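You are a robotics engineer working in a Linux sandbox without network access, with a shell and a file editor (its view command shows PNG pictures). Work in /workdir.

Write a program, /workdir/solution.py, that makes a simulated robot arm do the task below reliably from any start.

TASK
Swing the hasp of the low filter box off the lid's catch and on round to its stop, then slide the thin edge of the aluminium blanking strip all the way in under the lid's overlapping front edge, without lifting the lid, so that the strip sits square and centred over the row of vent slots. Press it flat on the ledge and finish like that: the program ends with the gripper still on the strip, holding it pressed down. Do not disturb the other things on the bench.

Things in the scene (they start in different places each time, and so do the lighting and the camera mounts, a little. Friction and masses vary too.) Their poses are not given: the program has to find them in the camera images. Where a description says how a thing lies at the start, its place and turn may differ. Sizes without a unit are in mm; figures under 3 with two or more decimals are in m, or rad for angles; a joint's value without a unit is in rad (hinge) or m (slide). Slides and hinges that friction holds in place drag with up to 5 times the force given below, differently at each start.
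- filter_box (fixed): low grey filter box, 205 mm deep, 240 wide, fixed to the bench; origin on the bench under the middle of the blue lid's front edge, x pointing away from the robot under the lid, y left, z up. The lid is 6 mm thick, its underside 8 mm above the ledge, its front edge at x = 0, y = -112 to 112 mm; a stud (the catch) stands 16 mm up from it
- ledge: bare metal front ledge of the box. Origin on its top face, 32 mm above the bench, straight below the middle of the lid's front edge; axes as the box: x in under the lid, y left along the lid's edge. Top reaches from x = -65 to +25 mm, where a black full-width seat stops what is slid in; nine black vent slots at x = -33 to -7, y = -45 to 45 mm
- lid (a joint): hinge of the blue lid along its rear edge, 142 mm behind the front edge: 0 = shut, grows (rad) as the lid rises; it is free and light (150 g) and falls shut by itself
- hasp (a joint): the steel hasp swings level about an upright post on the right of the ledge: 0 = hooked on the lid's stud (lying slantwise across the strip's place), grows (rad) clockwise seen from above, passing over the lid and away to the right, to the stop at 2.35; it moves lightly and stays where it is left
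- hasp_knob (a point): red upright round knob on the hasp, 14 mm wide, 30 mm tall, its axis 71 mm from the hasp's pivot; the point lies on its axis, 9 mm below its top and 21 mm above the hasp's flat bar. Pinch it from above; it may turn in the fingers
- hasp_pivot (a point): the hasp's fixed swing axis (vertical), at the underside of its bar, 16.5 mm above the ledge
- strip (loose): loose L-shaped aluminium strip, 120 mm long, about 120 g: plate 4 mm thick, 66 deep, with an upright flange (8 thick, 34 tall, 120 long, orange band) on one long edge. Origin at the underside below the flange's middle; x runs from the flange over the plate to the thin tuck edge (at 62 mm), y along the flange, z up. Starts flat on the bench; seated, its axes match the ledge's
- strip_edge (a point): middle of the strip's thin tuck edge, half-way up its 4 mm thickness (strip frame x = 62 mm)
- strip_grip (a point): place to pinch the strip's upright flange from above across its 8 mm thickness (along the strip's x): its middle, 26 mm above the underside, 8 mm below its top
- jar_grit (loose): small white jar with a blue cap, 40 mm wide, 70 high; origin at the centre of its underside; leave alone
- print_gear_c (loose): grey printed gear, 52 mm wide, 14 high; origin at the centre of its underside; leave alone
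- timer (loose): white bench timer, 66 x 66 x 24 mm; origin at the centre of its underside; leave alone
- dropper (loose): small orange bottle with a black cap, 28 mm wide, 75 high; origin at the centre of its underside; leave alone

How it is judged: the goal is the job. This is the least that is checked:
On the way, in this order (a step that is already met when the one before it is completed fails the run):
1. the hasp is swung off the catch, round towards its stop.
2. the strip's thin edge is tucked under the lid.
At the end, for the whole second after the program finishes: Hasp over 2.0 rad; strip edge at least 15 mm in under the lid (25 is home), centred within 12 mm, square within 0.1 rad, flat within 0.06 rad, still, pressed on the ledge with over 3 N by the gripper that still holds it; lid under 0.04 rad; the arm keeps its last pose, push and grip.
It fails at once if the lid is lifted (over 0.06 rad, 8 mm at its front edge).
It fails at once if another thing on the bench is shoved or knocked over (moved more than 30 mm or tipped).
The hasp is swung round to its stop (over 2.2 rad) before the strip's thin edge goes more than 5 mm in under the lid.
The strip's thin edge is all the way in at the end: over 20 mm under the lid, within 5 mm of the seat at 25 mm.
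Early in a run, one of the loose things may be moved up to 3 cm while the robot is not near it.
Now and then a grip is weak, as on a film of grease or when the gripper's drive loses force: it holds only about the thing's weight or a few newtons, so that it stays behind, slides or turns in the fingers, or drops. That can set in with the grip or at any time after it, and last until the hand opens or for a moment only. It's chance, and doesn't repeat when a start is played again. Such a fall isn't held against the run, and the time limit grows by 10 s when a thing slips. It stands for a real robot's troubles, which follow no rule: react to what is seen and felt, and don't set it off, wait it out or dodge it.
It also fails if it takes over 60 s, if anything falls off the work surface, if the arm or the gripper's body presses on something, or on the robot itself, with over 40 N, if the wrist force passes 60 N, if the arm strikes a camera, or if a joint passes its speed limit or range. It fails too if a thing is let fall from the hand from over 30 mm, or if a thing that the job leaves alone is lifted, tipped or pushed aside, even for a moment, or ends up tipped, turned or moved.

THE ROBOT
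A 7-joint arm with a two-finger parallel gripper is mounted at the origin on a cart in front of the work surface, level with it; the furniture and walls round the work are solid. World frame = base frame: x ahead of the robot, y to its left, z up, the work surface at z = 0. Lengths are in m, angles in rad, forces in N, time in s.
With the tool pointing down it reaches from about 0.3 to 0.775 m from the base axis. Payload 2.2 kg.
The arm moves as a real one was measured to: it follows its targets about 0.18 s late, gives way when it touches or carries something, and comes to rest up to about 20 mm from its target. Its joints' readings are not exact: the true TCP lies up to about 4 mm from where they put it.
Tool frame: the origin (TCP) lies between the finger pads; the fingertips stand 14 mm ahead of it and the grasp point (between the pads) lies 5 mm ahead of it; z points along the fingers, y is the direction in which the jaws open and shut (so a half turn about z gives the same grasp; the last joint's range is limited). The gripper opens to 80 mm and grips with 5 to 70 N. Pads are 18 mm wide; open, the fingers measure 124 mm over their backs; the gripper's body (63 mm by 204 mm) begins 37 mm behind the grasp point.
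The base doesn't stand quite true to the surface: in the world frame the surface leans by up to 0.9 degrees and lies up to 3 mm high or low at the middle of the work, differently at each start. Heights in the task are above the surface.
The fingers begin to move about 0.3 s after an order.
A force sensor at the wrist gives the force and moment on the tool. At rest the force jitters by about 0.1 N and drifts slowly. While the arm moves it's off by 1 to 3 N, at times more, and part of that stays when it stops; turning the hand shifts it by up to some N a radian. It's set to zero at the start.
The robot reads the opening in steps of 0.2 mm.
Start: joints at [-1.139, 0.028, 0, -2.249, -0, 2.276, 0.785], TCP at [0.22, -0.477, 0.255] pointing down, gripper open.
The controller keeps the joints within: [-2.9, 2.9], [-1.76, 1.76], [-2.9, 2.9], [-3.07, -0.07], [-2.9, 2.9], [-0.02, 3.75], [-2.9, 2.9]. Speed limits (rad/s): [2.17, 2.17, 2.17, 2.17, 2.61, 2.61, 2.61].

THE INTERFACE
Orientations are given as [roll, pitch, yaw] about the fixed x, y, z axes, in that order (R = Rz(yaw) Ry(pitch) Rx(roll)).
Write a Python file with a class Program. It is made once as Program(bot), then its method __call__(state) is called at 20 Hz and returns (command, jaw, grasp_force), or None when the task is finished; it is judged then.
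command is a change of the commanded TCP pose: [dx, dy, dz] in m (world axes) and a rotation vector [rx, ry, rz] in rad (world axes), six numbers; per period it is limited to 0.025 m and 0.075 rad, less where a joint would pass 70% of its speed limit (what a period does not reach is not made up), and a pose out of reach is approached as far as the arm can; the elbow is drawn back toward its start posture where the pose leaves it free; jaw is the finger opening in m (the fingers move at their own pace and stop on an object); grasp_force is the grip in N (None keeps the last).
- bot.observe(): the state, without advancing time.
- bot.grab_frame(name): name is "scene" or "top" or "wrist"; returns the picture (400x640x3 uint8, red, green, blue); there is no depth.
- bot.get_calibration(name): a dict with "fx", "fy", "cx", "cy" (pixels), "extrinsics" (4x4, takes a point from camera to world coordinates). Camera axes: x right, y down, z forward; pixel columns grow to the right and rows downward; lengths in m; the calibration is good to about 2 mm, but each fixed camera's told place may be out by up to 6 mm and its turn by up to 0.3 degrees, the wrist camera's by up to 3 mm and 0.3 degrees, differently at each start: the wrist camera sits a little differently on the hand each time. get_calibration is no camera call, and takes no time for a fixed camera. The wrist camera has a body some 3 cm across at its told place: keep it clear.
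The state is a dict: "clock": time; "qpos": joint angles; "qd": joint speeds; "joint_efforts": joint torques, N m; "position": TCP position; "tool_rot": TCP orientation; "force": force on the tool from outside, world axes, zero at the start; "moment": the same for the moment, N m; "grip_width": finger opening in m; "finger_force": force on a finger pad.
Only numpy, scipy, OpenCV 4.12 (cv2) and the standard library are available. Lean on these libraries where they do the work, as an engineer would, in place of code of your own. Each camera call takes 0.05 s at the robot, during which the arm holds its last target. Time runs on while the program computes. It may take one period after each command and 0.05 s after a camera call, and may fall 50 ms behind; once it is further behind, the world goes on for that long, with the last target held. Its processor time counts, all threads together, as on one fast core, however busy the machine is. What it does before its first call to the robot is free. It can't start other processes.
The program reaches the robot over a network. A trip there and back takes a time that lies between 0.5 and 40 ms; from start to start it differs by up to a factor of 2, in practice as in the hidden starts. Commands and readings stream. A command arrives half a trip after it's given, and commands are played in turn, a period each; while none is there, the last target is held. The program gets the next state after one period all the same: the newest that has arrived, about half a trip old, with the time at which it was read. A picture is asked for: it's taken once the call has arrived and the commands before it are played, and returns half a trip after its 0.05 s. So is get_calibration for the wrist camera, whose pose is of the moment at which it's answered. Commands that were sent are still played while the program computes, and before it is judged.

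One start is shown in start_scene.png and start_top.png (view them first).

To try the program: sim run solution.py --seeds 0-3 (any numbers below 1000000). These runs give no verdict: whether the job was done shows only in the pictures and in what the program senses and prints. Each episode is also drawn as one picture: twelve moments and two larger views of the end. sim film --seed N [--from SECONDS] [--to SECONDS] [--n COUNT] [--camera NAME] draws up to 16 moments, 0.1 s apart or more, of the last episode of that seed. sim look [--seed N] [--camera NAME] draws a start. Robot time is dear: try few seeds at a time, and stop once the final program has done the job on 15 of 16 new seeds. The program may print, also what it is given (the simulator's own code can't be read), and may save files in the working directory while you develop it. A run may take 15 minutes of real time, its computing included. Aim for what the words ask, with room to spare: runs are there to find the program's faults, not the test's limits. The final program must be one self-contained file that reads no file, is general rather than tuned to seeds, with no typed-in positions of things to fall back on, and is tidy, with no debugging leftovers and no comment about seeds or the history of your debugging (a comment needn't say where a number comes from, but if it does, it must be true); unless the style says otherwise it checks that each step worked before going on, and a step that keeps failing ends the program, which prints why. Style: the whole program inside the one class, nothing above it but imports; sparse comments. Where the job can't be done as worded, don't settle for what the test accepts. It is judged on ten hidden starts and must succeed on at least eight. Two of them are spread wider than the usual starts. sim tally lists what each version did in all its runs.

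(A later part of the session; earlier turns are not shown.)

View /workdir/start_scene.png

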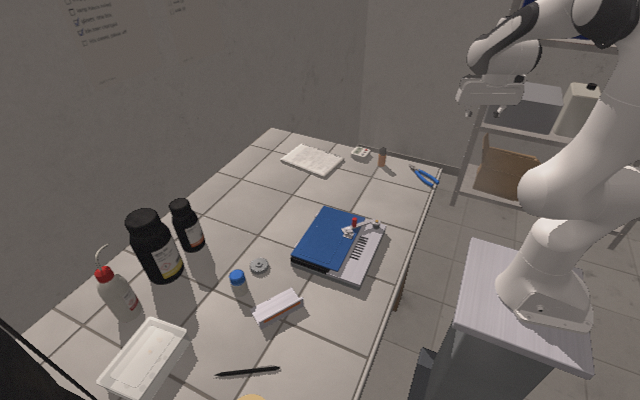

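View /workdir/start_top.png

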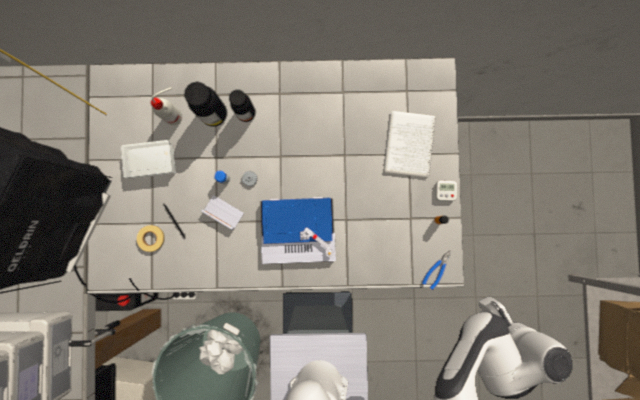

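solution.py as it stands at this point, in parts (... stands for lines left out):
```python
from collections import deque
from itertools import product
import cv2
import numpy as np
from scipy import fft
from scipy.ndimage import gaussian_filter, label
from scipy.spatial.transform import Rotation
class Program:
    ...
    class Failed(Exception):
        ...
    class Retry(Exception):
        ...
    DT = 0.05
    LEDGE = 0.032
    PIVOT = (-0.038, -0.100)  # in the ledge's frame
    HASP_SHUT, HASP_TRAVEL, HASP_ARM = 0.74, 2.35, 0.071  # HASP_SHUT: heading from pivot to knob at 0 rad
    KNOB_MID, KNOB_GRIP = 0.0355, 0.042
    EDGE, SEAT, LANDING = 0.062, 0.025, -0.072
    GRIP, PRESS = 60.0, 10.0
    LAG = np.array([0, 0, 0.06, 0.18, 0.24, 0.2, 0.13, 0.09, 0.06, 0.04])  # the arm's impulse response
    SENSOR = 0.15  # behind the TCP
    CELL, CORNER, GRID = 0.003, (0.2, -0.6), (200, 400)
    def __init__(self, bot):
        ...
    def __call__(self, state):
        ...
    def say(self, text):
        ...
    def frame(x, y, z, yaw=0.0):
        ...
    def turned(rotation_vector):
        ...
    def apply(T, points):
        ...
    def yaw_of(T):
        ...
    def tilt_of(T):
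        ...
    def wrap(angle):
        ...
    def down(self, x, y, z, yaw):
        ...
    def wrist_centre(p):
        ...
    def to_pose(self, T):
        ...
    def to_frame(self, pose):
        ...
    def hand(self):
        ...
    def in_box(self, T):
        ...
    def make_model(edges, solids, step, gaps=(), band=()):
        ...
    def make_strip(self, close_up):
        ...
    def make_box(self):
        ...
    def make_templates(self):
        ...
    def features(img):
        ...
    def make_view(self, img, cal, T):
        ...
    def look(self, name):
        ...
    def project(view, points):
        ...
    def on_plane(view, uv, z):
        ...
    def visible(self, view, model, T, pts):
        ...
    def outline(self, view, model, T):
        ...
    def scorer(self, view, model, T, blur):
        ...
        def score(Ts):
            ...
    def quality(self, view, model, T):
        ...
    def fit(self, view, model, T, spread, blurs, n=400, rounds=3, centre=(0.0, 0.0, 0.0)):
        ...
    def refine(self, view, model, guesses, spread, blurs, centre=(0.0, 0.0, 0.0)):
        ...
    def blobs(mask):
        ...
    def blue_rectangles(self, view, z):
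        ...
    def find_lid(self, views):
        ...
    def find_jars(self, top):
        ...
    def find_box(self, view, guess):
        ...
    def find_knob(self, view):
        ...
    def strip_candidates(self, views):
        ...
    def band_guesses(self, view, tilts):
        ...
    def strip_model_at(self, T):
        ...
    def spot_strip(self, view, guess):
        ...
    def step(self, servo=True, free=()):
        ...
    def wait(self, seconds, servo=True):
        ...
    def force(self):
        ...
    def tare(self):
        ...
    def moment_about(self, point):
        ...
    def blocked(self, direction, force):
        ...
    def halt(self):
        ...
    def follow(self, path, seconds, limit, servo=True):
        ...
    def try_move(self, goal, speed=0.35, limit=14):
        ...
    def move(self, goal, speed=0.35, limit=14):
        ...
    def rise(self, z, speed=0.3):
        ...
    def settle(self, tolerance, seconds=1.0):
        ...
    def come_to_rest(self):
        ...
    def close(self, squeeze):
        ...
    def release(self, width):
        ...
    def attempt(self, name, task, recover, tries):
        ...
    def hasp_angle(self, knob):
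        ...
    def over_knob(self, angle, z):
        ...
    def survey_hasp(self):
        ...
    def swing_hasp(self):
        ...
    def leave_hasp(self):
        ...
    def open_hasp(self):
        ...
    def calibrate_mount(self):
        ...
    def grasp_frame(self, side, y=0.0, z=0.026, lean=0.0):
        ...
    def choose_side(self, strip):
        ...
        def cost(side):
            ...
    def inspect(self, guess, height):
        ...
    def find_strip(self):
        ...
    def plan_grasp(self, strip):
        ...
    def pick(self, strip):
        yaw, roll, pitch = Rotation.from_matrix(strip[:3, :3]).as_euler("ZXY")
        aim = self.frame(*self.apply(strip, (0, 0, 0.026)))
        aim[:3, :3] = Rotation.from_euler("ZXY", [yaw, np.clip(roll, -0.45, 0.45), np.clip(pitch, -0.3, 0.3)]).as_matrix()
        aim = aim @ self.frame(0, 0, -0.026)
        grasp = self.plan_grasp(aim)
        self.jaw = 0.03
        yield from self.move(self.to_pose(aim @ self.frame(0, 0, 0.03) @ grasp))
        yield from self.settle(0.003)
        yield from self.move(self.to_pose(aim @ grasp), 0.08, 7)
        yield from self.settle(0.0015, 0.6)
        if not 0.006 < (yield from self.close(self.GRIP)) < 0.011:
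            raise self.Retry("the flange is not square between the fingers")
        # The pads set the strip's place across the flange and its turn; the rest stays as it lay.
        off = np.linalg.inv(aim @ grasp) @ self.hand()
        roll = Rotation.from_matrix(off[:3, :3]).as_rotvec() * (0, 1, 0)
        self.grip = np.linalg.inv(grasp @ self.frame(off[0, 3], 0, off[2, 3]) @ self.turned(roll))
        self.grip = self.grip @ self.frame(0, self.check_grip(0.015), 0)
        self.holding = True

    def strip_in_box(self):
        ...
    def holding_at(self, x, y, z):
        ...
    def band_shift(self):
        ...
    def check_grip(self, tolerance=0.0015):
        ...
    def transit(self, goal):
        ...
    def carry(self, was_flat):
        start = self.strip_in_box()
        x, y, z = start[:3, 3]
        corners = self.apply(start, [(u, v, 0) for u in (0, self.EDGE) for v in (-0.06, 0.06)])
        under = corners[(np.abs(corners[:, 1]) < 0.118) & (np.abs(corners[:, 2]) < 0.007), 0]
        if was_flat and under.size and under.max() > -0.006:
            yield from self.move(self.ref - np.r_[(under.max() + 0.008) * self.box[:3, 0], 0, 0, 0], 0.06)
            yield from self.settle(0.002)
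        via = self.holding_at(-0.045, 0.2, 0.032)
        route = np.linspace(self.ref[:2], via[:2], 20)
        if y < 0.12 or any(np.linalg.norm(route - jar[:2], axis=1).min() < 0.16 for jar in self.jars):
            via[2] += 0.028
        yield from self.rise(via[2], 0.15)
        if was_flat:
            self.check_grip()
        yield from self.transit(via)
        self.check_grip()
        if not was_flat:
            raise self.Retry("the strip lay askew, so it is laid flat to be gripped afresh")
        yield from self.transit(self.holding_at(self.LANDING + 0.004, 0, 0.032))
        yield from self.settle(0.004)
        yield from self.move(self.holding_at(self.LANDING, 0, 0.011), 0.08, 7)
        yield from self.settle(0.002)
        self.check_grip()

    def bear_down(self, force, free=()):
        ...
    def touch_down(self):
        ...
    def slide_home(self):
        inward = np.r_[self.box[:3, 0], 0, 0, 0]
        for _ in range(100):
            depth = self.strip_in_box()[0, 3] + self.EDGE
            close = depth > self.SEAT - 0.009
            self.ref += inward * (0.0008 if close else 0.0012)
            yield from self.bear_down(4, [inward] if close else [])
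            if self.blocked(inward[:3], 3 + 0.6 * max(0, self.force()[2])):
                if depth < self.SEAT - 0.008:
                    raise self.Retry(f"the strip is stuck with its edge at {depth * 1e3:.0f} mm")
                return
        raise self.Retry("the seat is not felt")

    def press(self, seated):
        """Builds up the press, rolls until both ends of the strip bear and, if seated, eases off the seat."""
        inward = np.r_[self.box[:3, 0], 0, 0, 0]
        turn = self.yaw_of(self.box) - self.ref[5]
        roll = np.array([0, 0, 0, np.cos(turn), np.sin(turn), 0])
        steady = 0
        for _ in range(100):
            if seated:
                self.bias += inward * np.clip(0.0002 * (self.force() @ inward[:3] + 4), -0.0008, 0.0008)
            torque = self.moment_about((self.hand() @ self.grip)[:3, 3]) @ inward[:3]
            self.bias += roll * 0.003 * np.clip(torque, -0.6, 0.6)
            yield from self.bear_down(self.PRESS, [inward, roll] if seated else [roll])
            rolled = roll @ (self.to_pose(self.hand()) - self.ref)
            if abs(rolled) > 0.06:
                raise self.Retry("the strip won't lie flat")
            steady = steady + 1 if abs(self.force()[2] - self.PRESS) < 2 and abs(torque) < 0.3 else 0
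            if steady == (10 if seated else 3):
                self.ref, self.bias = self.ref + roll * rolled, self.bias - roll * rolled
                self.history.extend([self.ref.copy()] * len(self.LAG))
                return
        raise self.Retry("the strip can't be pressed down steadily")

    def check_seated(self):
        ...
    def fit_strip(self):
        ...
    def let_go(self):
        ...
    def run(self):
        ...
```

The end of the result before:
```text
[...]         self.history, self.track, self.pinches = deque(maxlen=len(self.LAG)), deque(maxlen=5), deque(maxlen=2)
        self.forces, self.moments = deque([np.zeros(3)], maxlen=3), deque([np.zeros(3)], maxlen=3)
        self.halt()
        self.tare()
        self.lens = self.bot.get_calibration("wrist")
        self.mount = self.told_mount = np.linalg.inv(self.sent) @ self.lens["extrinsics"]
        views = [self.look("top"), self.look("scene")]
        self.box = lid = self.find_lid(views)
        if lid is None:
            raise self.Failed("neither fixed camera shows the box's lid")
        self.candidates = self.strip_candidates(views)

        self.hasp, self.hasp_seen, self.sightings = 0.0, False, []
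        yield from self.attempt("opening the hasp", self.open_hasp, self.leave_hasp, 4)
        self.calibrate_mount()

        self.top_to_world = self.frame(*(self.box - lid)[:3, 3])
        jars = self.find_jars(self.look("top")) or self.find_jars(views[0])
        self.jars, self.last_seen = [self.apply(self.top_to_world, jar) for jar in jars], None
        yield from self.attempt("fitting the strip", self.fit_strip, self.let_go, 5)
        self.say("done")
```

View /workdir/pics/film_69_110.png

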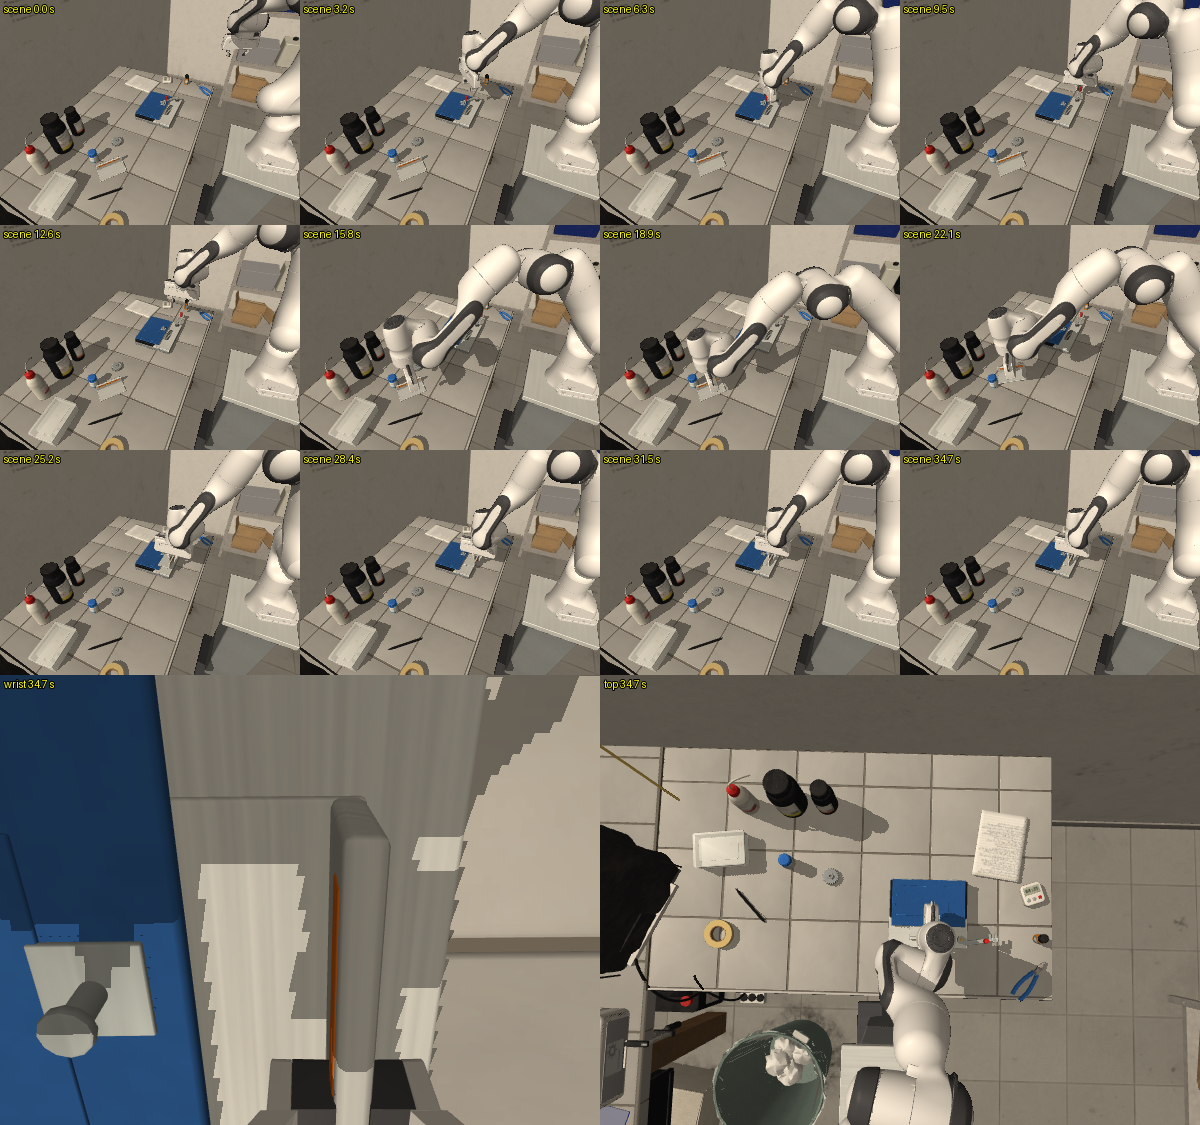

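```bash
cd /workdir; python3 - <<'E'
s=open('solution.py').read()
def rep(a,b):
    global s
    assert s.count(a)==1,(s.count(a),a); s=s.replace(a,b)
rep("""        for _ in range(100):
            if seated:""","""        for n in range(100):
            if seated:""")
rep("roll * 0.003 * np.clip(torque, -0.6, 0.6)","roll * 0.005 * np.clip(torque, -0.4, 0.4)")
rep("abs(torque) < 0.3 else 0","abs(torque) < 0.13 + 0.002 * n else 0")
rep("""        aim[:3, :3] = Rotation.from_euler("ZXY", [yaw, np.clip(roll, -0.45, 0.45), np.clip(pitch, -0.3, 0.3)]).as_matrix()
""","""        angles = yaw, np.clip(roll, -0.45, 0.45), np.clip(pitch, -0.3, 0.3)
        aim[:3, :3] = Rotation.from_euler("ZXY", angles).as_matrix()
""")
rep("""        x, y, z = start[:3, 3]
""","")
rep("if y < 0.12 or any(","if start[1, 3] < 0.12 or any(")
open('solution.py','w').write(s)
E
sim run solution.py --seeds 2000-2007 | grep -v 'box at\|printed'
```

```text
seed 2000: ran (48.92 s, 0.65 s of it while the program computed)
  peaks (forces smoothed over 0.04 s; joint_speed as a share of its limit): {'wrist_N': 16.93, 'joint_speed': 0.37}
      3.5 s  hasp at 0.06 rad
     13.3 s  hasp at 2.33 rad
     17.6 s  strip at [ 0.46   0.315 -0.002], turned 0.13, tilted 0.00, fit 0.72
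     22.0 s  fitting the strip: the strip is out of place in the fingers, its band by 13.0 mm
     26.2 s  strip at [ 0.465  0.314 -0.003], turned 0.12, tilted 0.00, fit 0.69
     29.8 s  fitting the strip: the grip has gone weak
     32.4 s  strip at [ 0.468  0.314 -0.002], turned 0.11, tilted 0.00, fit 0.70
     47.6 s  edge 22.5 mm in, -0.2 mm off centre, turned -0.002, pressed with 10.0 N
     47.6 s  done
seed 2001: ran (38.86 s, 0.68 s of it while the program computed)
  peaks (forces smoothed over 0.04 s; joint_speed as a share of its limit): {'wrist_N': 17.22, 'joint_speed': 0.36}
      3.6 s  hasp at 0.05 rad
     13.1 s  hasp at 2.34 rad
     16.4 s  strip at [ 0.473  0.332 -0.012], turned 0.57, tilted 0.00, fit 0.79
     19.7 s  fitting the strip: the grip has gone weak
     22.3 s  strip at [ 0.473  0.33  -0.011], turned 0.55, tilted 0.00, fit 0.80
     37.5 s  edge 24.6 mm in, -0.2 mm off centre, turned 0.000, pressed with 10.0 N
     37.5 s  done
seed 2002: ran (35.98 s, 0.49 s of it while the program computed)
  peaks (forces smoothed over 0.04 s; joint_speed as a share of its limit): {'wrist_N': 18.21, 'joint_speed': 0.47}
      3.5 s  hasp at 0.08 rad
     13.5 s  hasp at 2.33 rad
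     17.0 s  strip at [ 0.512  0.203 -0.001], turned 2.08, tilted 0.00, fit 0.75
     34.7 s  edge 21.8 mm in, -0.7 mm off centre, turned -0.002, pressed with 9.9 N
     34.7 s  done
seed 2003: ran (40.12 s, 0.62 s of it while the program computed)
  peaks (forces smoothed over 0.04 s; joint_speed as a share of its limit): {'wrist_N': 17.75, 'joint_speed': 0.42}
      3.5 s  hasp at 0.11 rad
     13.0 s  hasp at 2.35 rad
     16.8 s  strip at [ 0.42   0.237 -0.009], turned -0.28, tilted 0.00, fit 0.82
     27.2 s  fitting the strip: the fingers are sliding down the flange
     29.8 s  strip at [ 0.377 -0.035  0.023], turned 0.15, tilted 0.00, fit 0.73
     38.8 s  edge 24.1 mm in, -0.0 mm off centre, turned 0.000, pressed with 9.8 N
     38.8 s  done
seed 2004: ran (34.88 s, 0.5 s of it while the program computed)
  peaks (forces smoothed over 0.04 s; joint_speed as a share of its limit): {'wrist_N': 15.98, 'joint_speed': 0.36}
      3.4 s  hasp at 0.06 rad
     13.2 s  hasp at 2.34 rad
     17.1 s  strip at [ 0.345  0.217 -0.001], turned -0.35, tilted 0.00, fit 0.82
     33.6 s  edge 25.0 mm in, -0.7 mm off centre, turned 0.001, pressed with 10.1 N
     33.6 s  done
seed 2005: ran (34.47 s, 0.47 s of it while the program computed)
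  peaks (forces smoothed over 0.04 s; joint_speed as a share of its limit): {'wrist_N': 16.16, 'joint_speed': 0.42}
      3.6 s  hasp at -0.01 rad
     13.3 s  hasp at 2.35 rad
     17.2 s  strip at [ 0.47   0.331 -0.001], turned -0.31, tilted 0.00, fit 0.86
     33.2 s  edge 23.2 mm in, -1.0 mm off centre, turned 0.001, pressed with 10.0 N
     33.2 s  done
seed 2006: ran (34.48 s, 0.53 s of it while the program computed)
  peaks (forces smoothed over 0.04 s; joint_speed as a share of its limit): {'wrist_N': 11.1, 'joint_speed': 0.49}
      3.4 s  hasp at 0.02 rad
     12.8 s  hasp at 2.35 rad
     16.7 s  strip at [ 0.671  0.172 -0.006], turned 2.71, tilted 0.00, fit 0.75
     33.2 s  edge 22.6 mm in, -1.1 mm off centre, turned 0.001, pressed with 8.0 N
     33.2 s  done
seed 2007: ran (36.57 s, 0.53 s of it while the program computed)
  peaks (forces smoothed over 0.04 s; joint_speed as a share of its limit): {'wrist_N': 17.2, 'joint_speed': 0.62}
      3.4 s  hasp at 0.03 rad
     13.4 s  hasp at 2.35 rad
     16.7 s  strip at [ 0.545  0.244 -0.002], turned -2.88, tilted 0.00, fit 0.74
     35.3 s  edge 25.6 mm in, -1.1 mm off centre, turned 0.000, pressed with 9.9 N
     35.3 s  done
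seed 2000 drawn, picture: /workdir/pics/film_79_2000.png
seed 2001 drawn, picture: /workdir/pics/film_79_2001.png
seed 2002 drawn, picture: /workdir/pics/film_79_2002.png
seed 2003 drawn, picture: /workdir/pics/film_79_2003.png
seed 2004 drawn, picture: /workdir/pics/film_79_2004.png
seed 2005 drawn, picture: /workdir/pics/film_79_2005.png
seed 2006 drawn, picture: /workdir/pics/film_79_2006.png
seed 2007 drawn, picture: /workdir/pics/film_79_2007.png
8 run
```

```bash
cd /workdir; cat > ends.py <<'E'
import sys,cv2,glob,subprocess,numpy as np
out=[]
for s in sys.argv[1:]:
    f=max(glob.glob(f'pics/film_*_{s}.png'),key=lambda f:int(f.split('_')[1])); im=cv2.imread(f)
    st=cv2.imread(subprocess.check_output(['sim','look','--seed',s,'--camera','top'],text=True).split()[1])
    w=cv2.resize(im[675:,:600],(320,240),interpolation=cv2.INTER_AREA); cv2.putText(w,s,(5,35),0,.7,(0,255,255),2)
    top=im[675:,600:]; k=600/640
    out.append(np.hstack([cv2.resize(st[70:310,120:470],(330,240)),cv2.resize(top[85:335,90:450],(330,240)),w]))
cv2.imwrite('m.png',np.vstack([np.hstack(out[i:i+2]) for i in range(0,len(out),2)]))
E
python3 ends.py $(seq 2000 2007); cp m.png m1.png; sim film --seed 2000 --from 19.5 --to 25 --n 12 --camera wrist
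```

View /workdir/m1.png

```text
picture: /workdir/pics/part_0_2000.png
```

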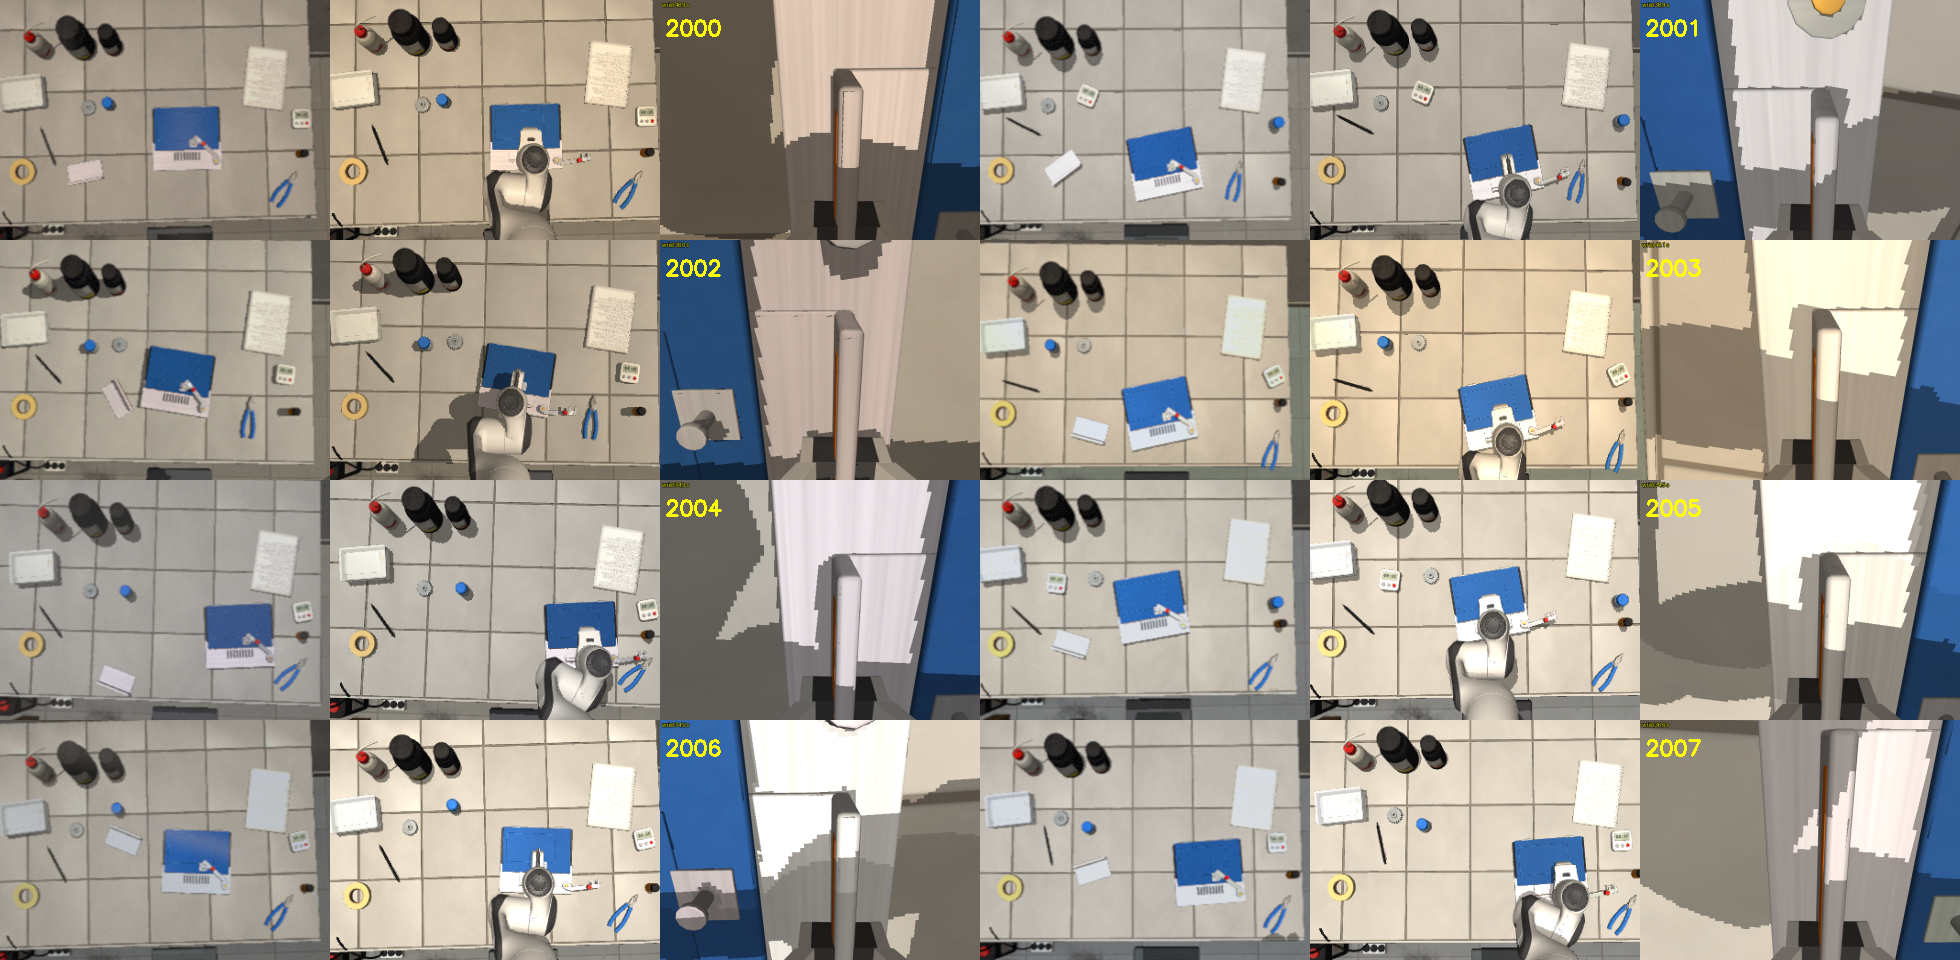

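View /workdir/pics/part_0_2000.png

```bash
cd /workdir; sim run solution.py --seeds 2008-2015 | grep -v 'box at\|printed\|drawn'; python3 ends.py $(seq 2008 2015)
```

View /workdir/m.png

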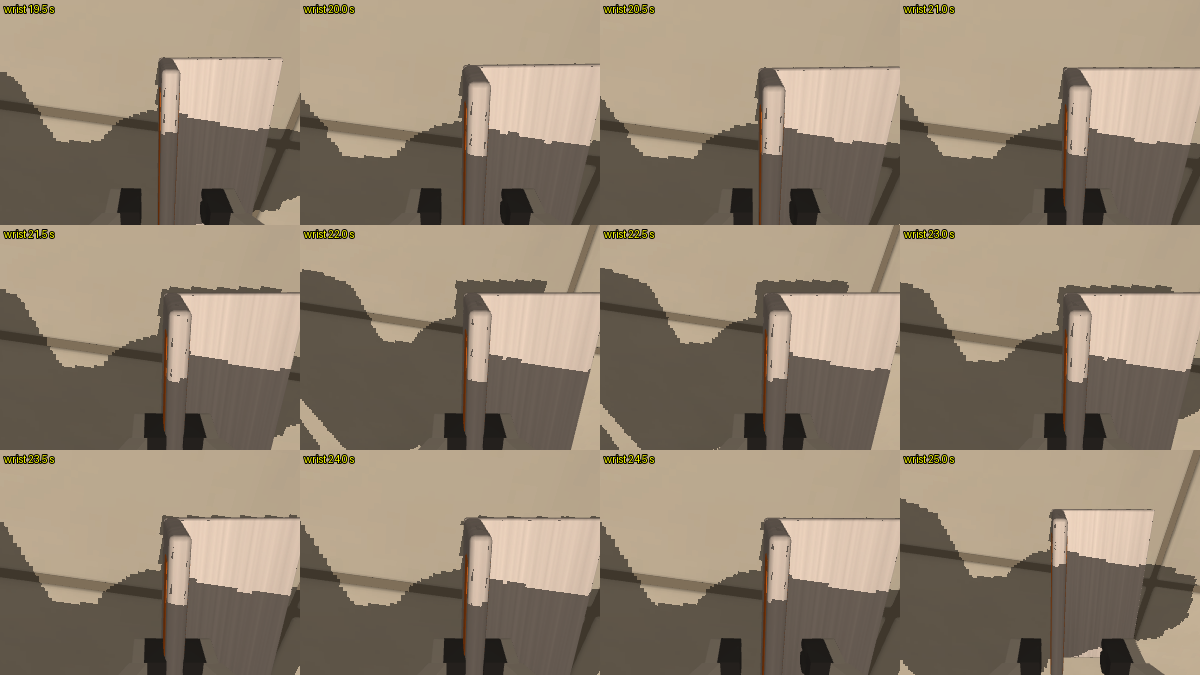

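```text
seed 2008: ran (33.38 s, 0.48 s of it while the program computed)
  peaks (forces smoothed over 0.04 s; joint_speed as a share of its limit): {'wrist_N': 12.53, 'joint_speed': 0.53}
      3.5 s  hasp at 0.03 rad
     13.4 s  hasp at 2.34 rad
     16.6 s  strip at [ 0.543  0.452 -0.001], turned -1.49, tilted 0.00, fit 0.77
     32.1 s  edge 21.9 mm in, 1.0 mm off centre, turned 0.008, pressed with 8.8 N
     32.1 s  done
seed 2009: ran (36.44 s, 0.47 s of it while the program computed)
  peaks (forces smoothed over 0.04 s; joint_speed as a share of its limit): {'wrist_N': 16.34, 'joint_speed': 0.47}
      3.5 s  hasp at 0.04 rad
     13.1 s  hasp at 2.34 rad
     17.2 s  strip at [0.499 0.241 0.002], turned 3.07, tilted 0.00, fit 0.84
     35.1 s  edge 23.2 mm in, -0.1 mm off centre, turned 0.000, pressed with 9.8 N
     35.1 s  done
seed 2010: ran (33.09 s, 0.47 s of it while the program computed)
  peaks (forces smoothed over 0.04 s; joint_speed as a share of its limit): {'wrist_N': 12.94, 'joint_speed': 0.42}
      3.3 s  hasp at 0.11 rad
     12.9 s  hasp at 2.35 rad
     16.2 s  strip at [ 0.421  0.216 -0.008], turned 1.84, tilted 0.00, fit 0.82
     31.8 s  edge 23.1 mm in, -0.1 mm off centre, turned 0.001, pressed with 9.4 N
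     31.8 s  done
seed 2011: ran (36.25 s, 0.46 s of it while the program computed)
  peaks (forces smoothed over 0.04 s; joint_speed as a share of its limit): {'wrist_N': 15.88, 'joint_speed': 0.41}
      3.3 s  hasp at 0.08 rad
     13.2 s  hasp at 2.34 rad
     17.4 s  strip at [ 0.453  0.367 -0.   ], turned 2.98, tilted 0.00, fit 0.83
     34.9 s  edge 23.2 mm in, -0.0 mm off centre, turned 0.000, pressed with 9.9 N
     34.9 s  done
seed 2012: ran (34.3 s, 0.46 s of it while the program computed)
  peaks (forces smoothed over 0.04 s; joint_speed as a share of its limit): {'wrist_N': 15.91, 'joint_speed': 0.4}
      3.3 s  hasp at 0.09 rad
     12.8 s  hasp at 2.37 rad
     16.6 s  strip at [ 0.464  0.251 -0.003], turned -0.63, tilted 0.00, fit 0.83
     33.0 s  edge 22.7 mm in, -0.7 mm off centre, turned 0.000, pressed with 9.8 N
     33.0 s  done
seed 2013: ran (34.34 s, 0.46 s of it while the program computed)
  peaks (forces smoothed over 0.04 s; joint_speed as a share of its limit): {'wrist_N': 17.39, 'joint_speed': 0.64}
      3.5 s  hasp at 0.10 rad
     13.3 s  hasp at 2.33 rad
     16.5 s  strip at [ 0.525  0.185 -0.003], turned -2.30, tilted 0.00, fit 0.80
     33.0 s  edge 26.1 mm in, -0.6 mm off centre, turned 0.001, pressed with 9.7 N
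     33.0 s  done
seed 2014: ran (33.42 s, 0.47 s of it while the program computed)
  peaks (forces smoothed over 0.04 s; joint_speed as a share of its limit): {'wrist_N': 13.87, 'joint_speed': 0.46}
      3.6 s  hasp at 0.09 rad
     13.6 s  hasp at 2.35 rad
     16.8 s  strip at [ 0.533  0.357 -0.002], turned 1.79, tilted 0.00, fit 0.75
     32.1 s  edge 22.5 mm in, 0.6 mm off centre, turned 0.007, pressed with 8.1 N
     32.1 s  done
seed 2015: ran (33.94 s, 0.49 s of it while the program computed)
  peaks (forces smoothed over 0.04 s; joint_speed as a share of its limit): {'wrist_N': 15.75, 'joint_speed': 0.55}
      3.6 s  hasp at 0.01 rad
     13.0 s  hasp at 2.34 rad
     16.4 s  strip at [ 0.345  0.371 -0.008], turned -0.84, tilted 0.00, fit 0.77
     32.6 s  edge 22.9 mm in, -0.8 mm off centre, turned 0.001, pressed with 9.8 N
     32.6 s  done
8 run
```

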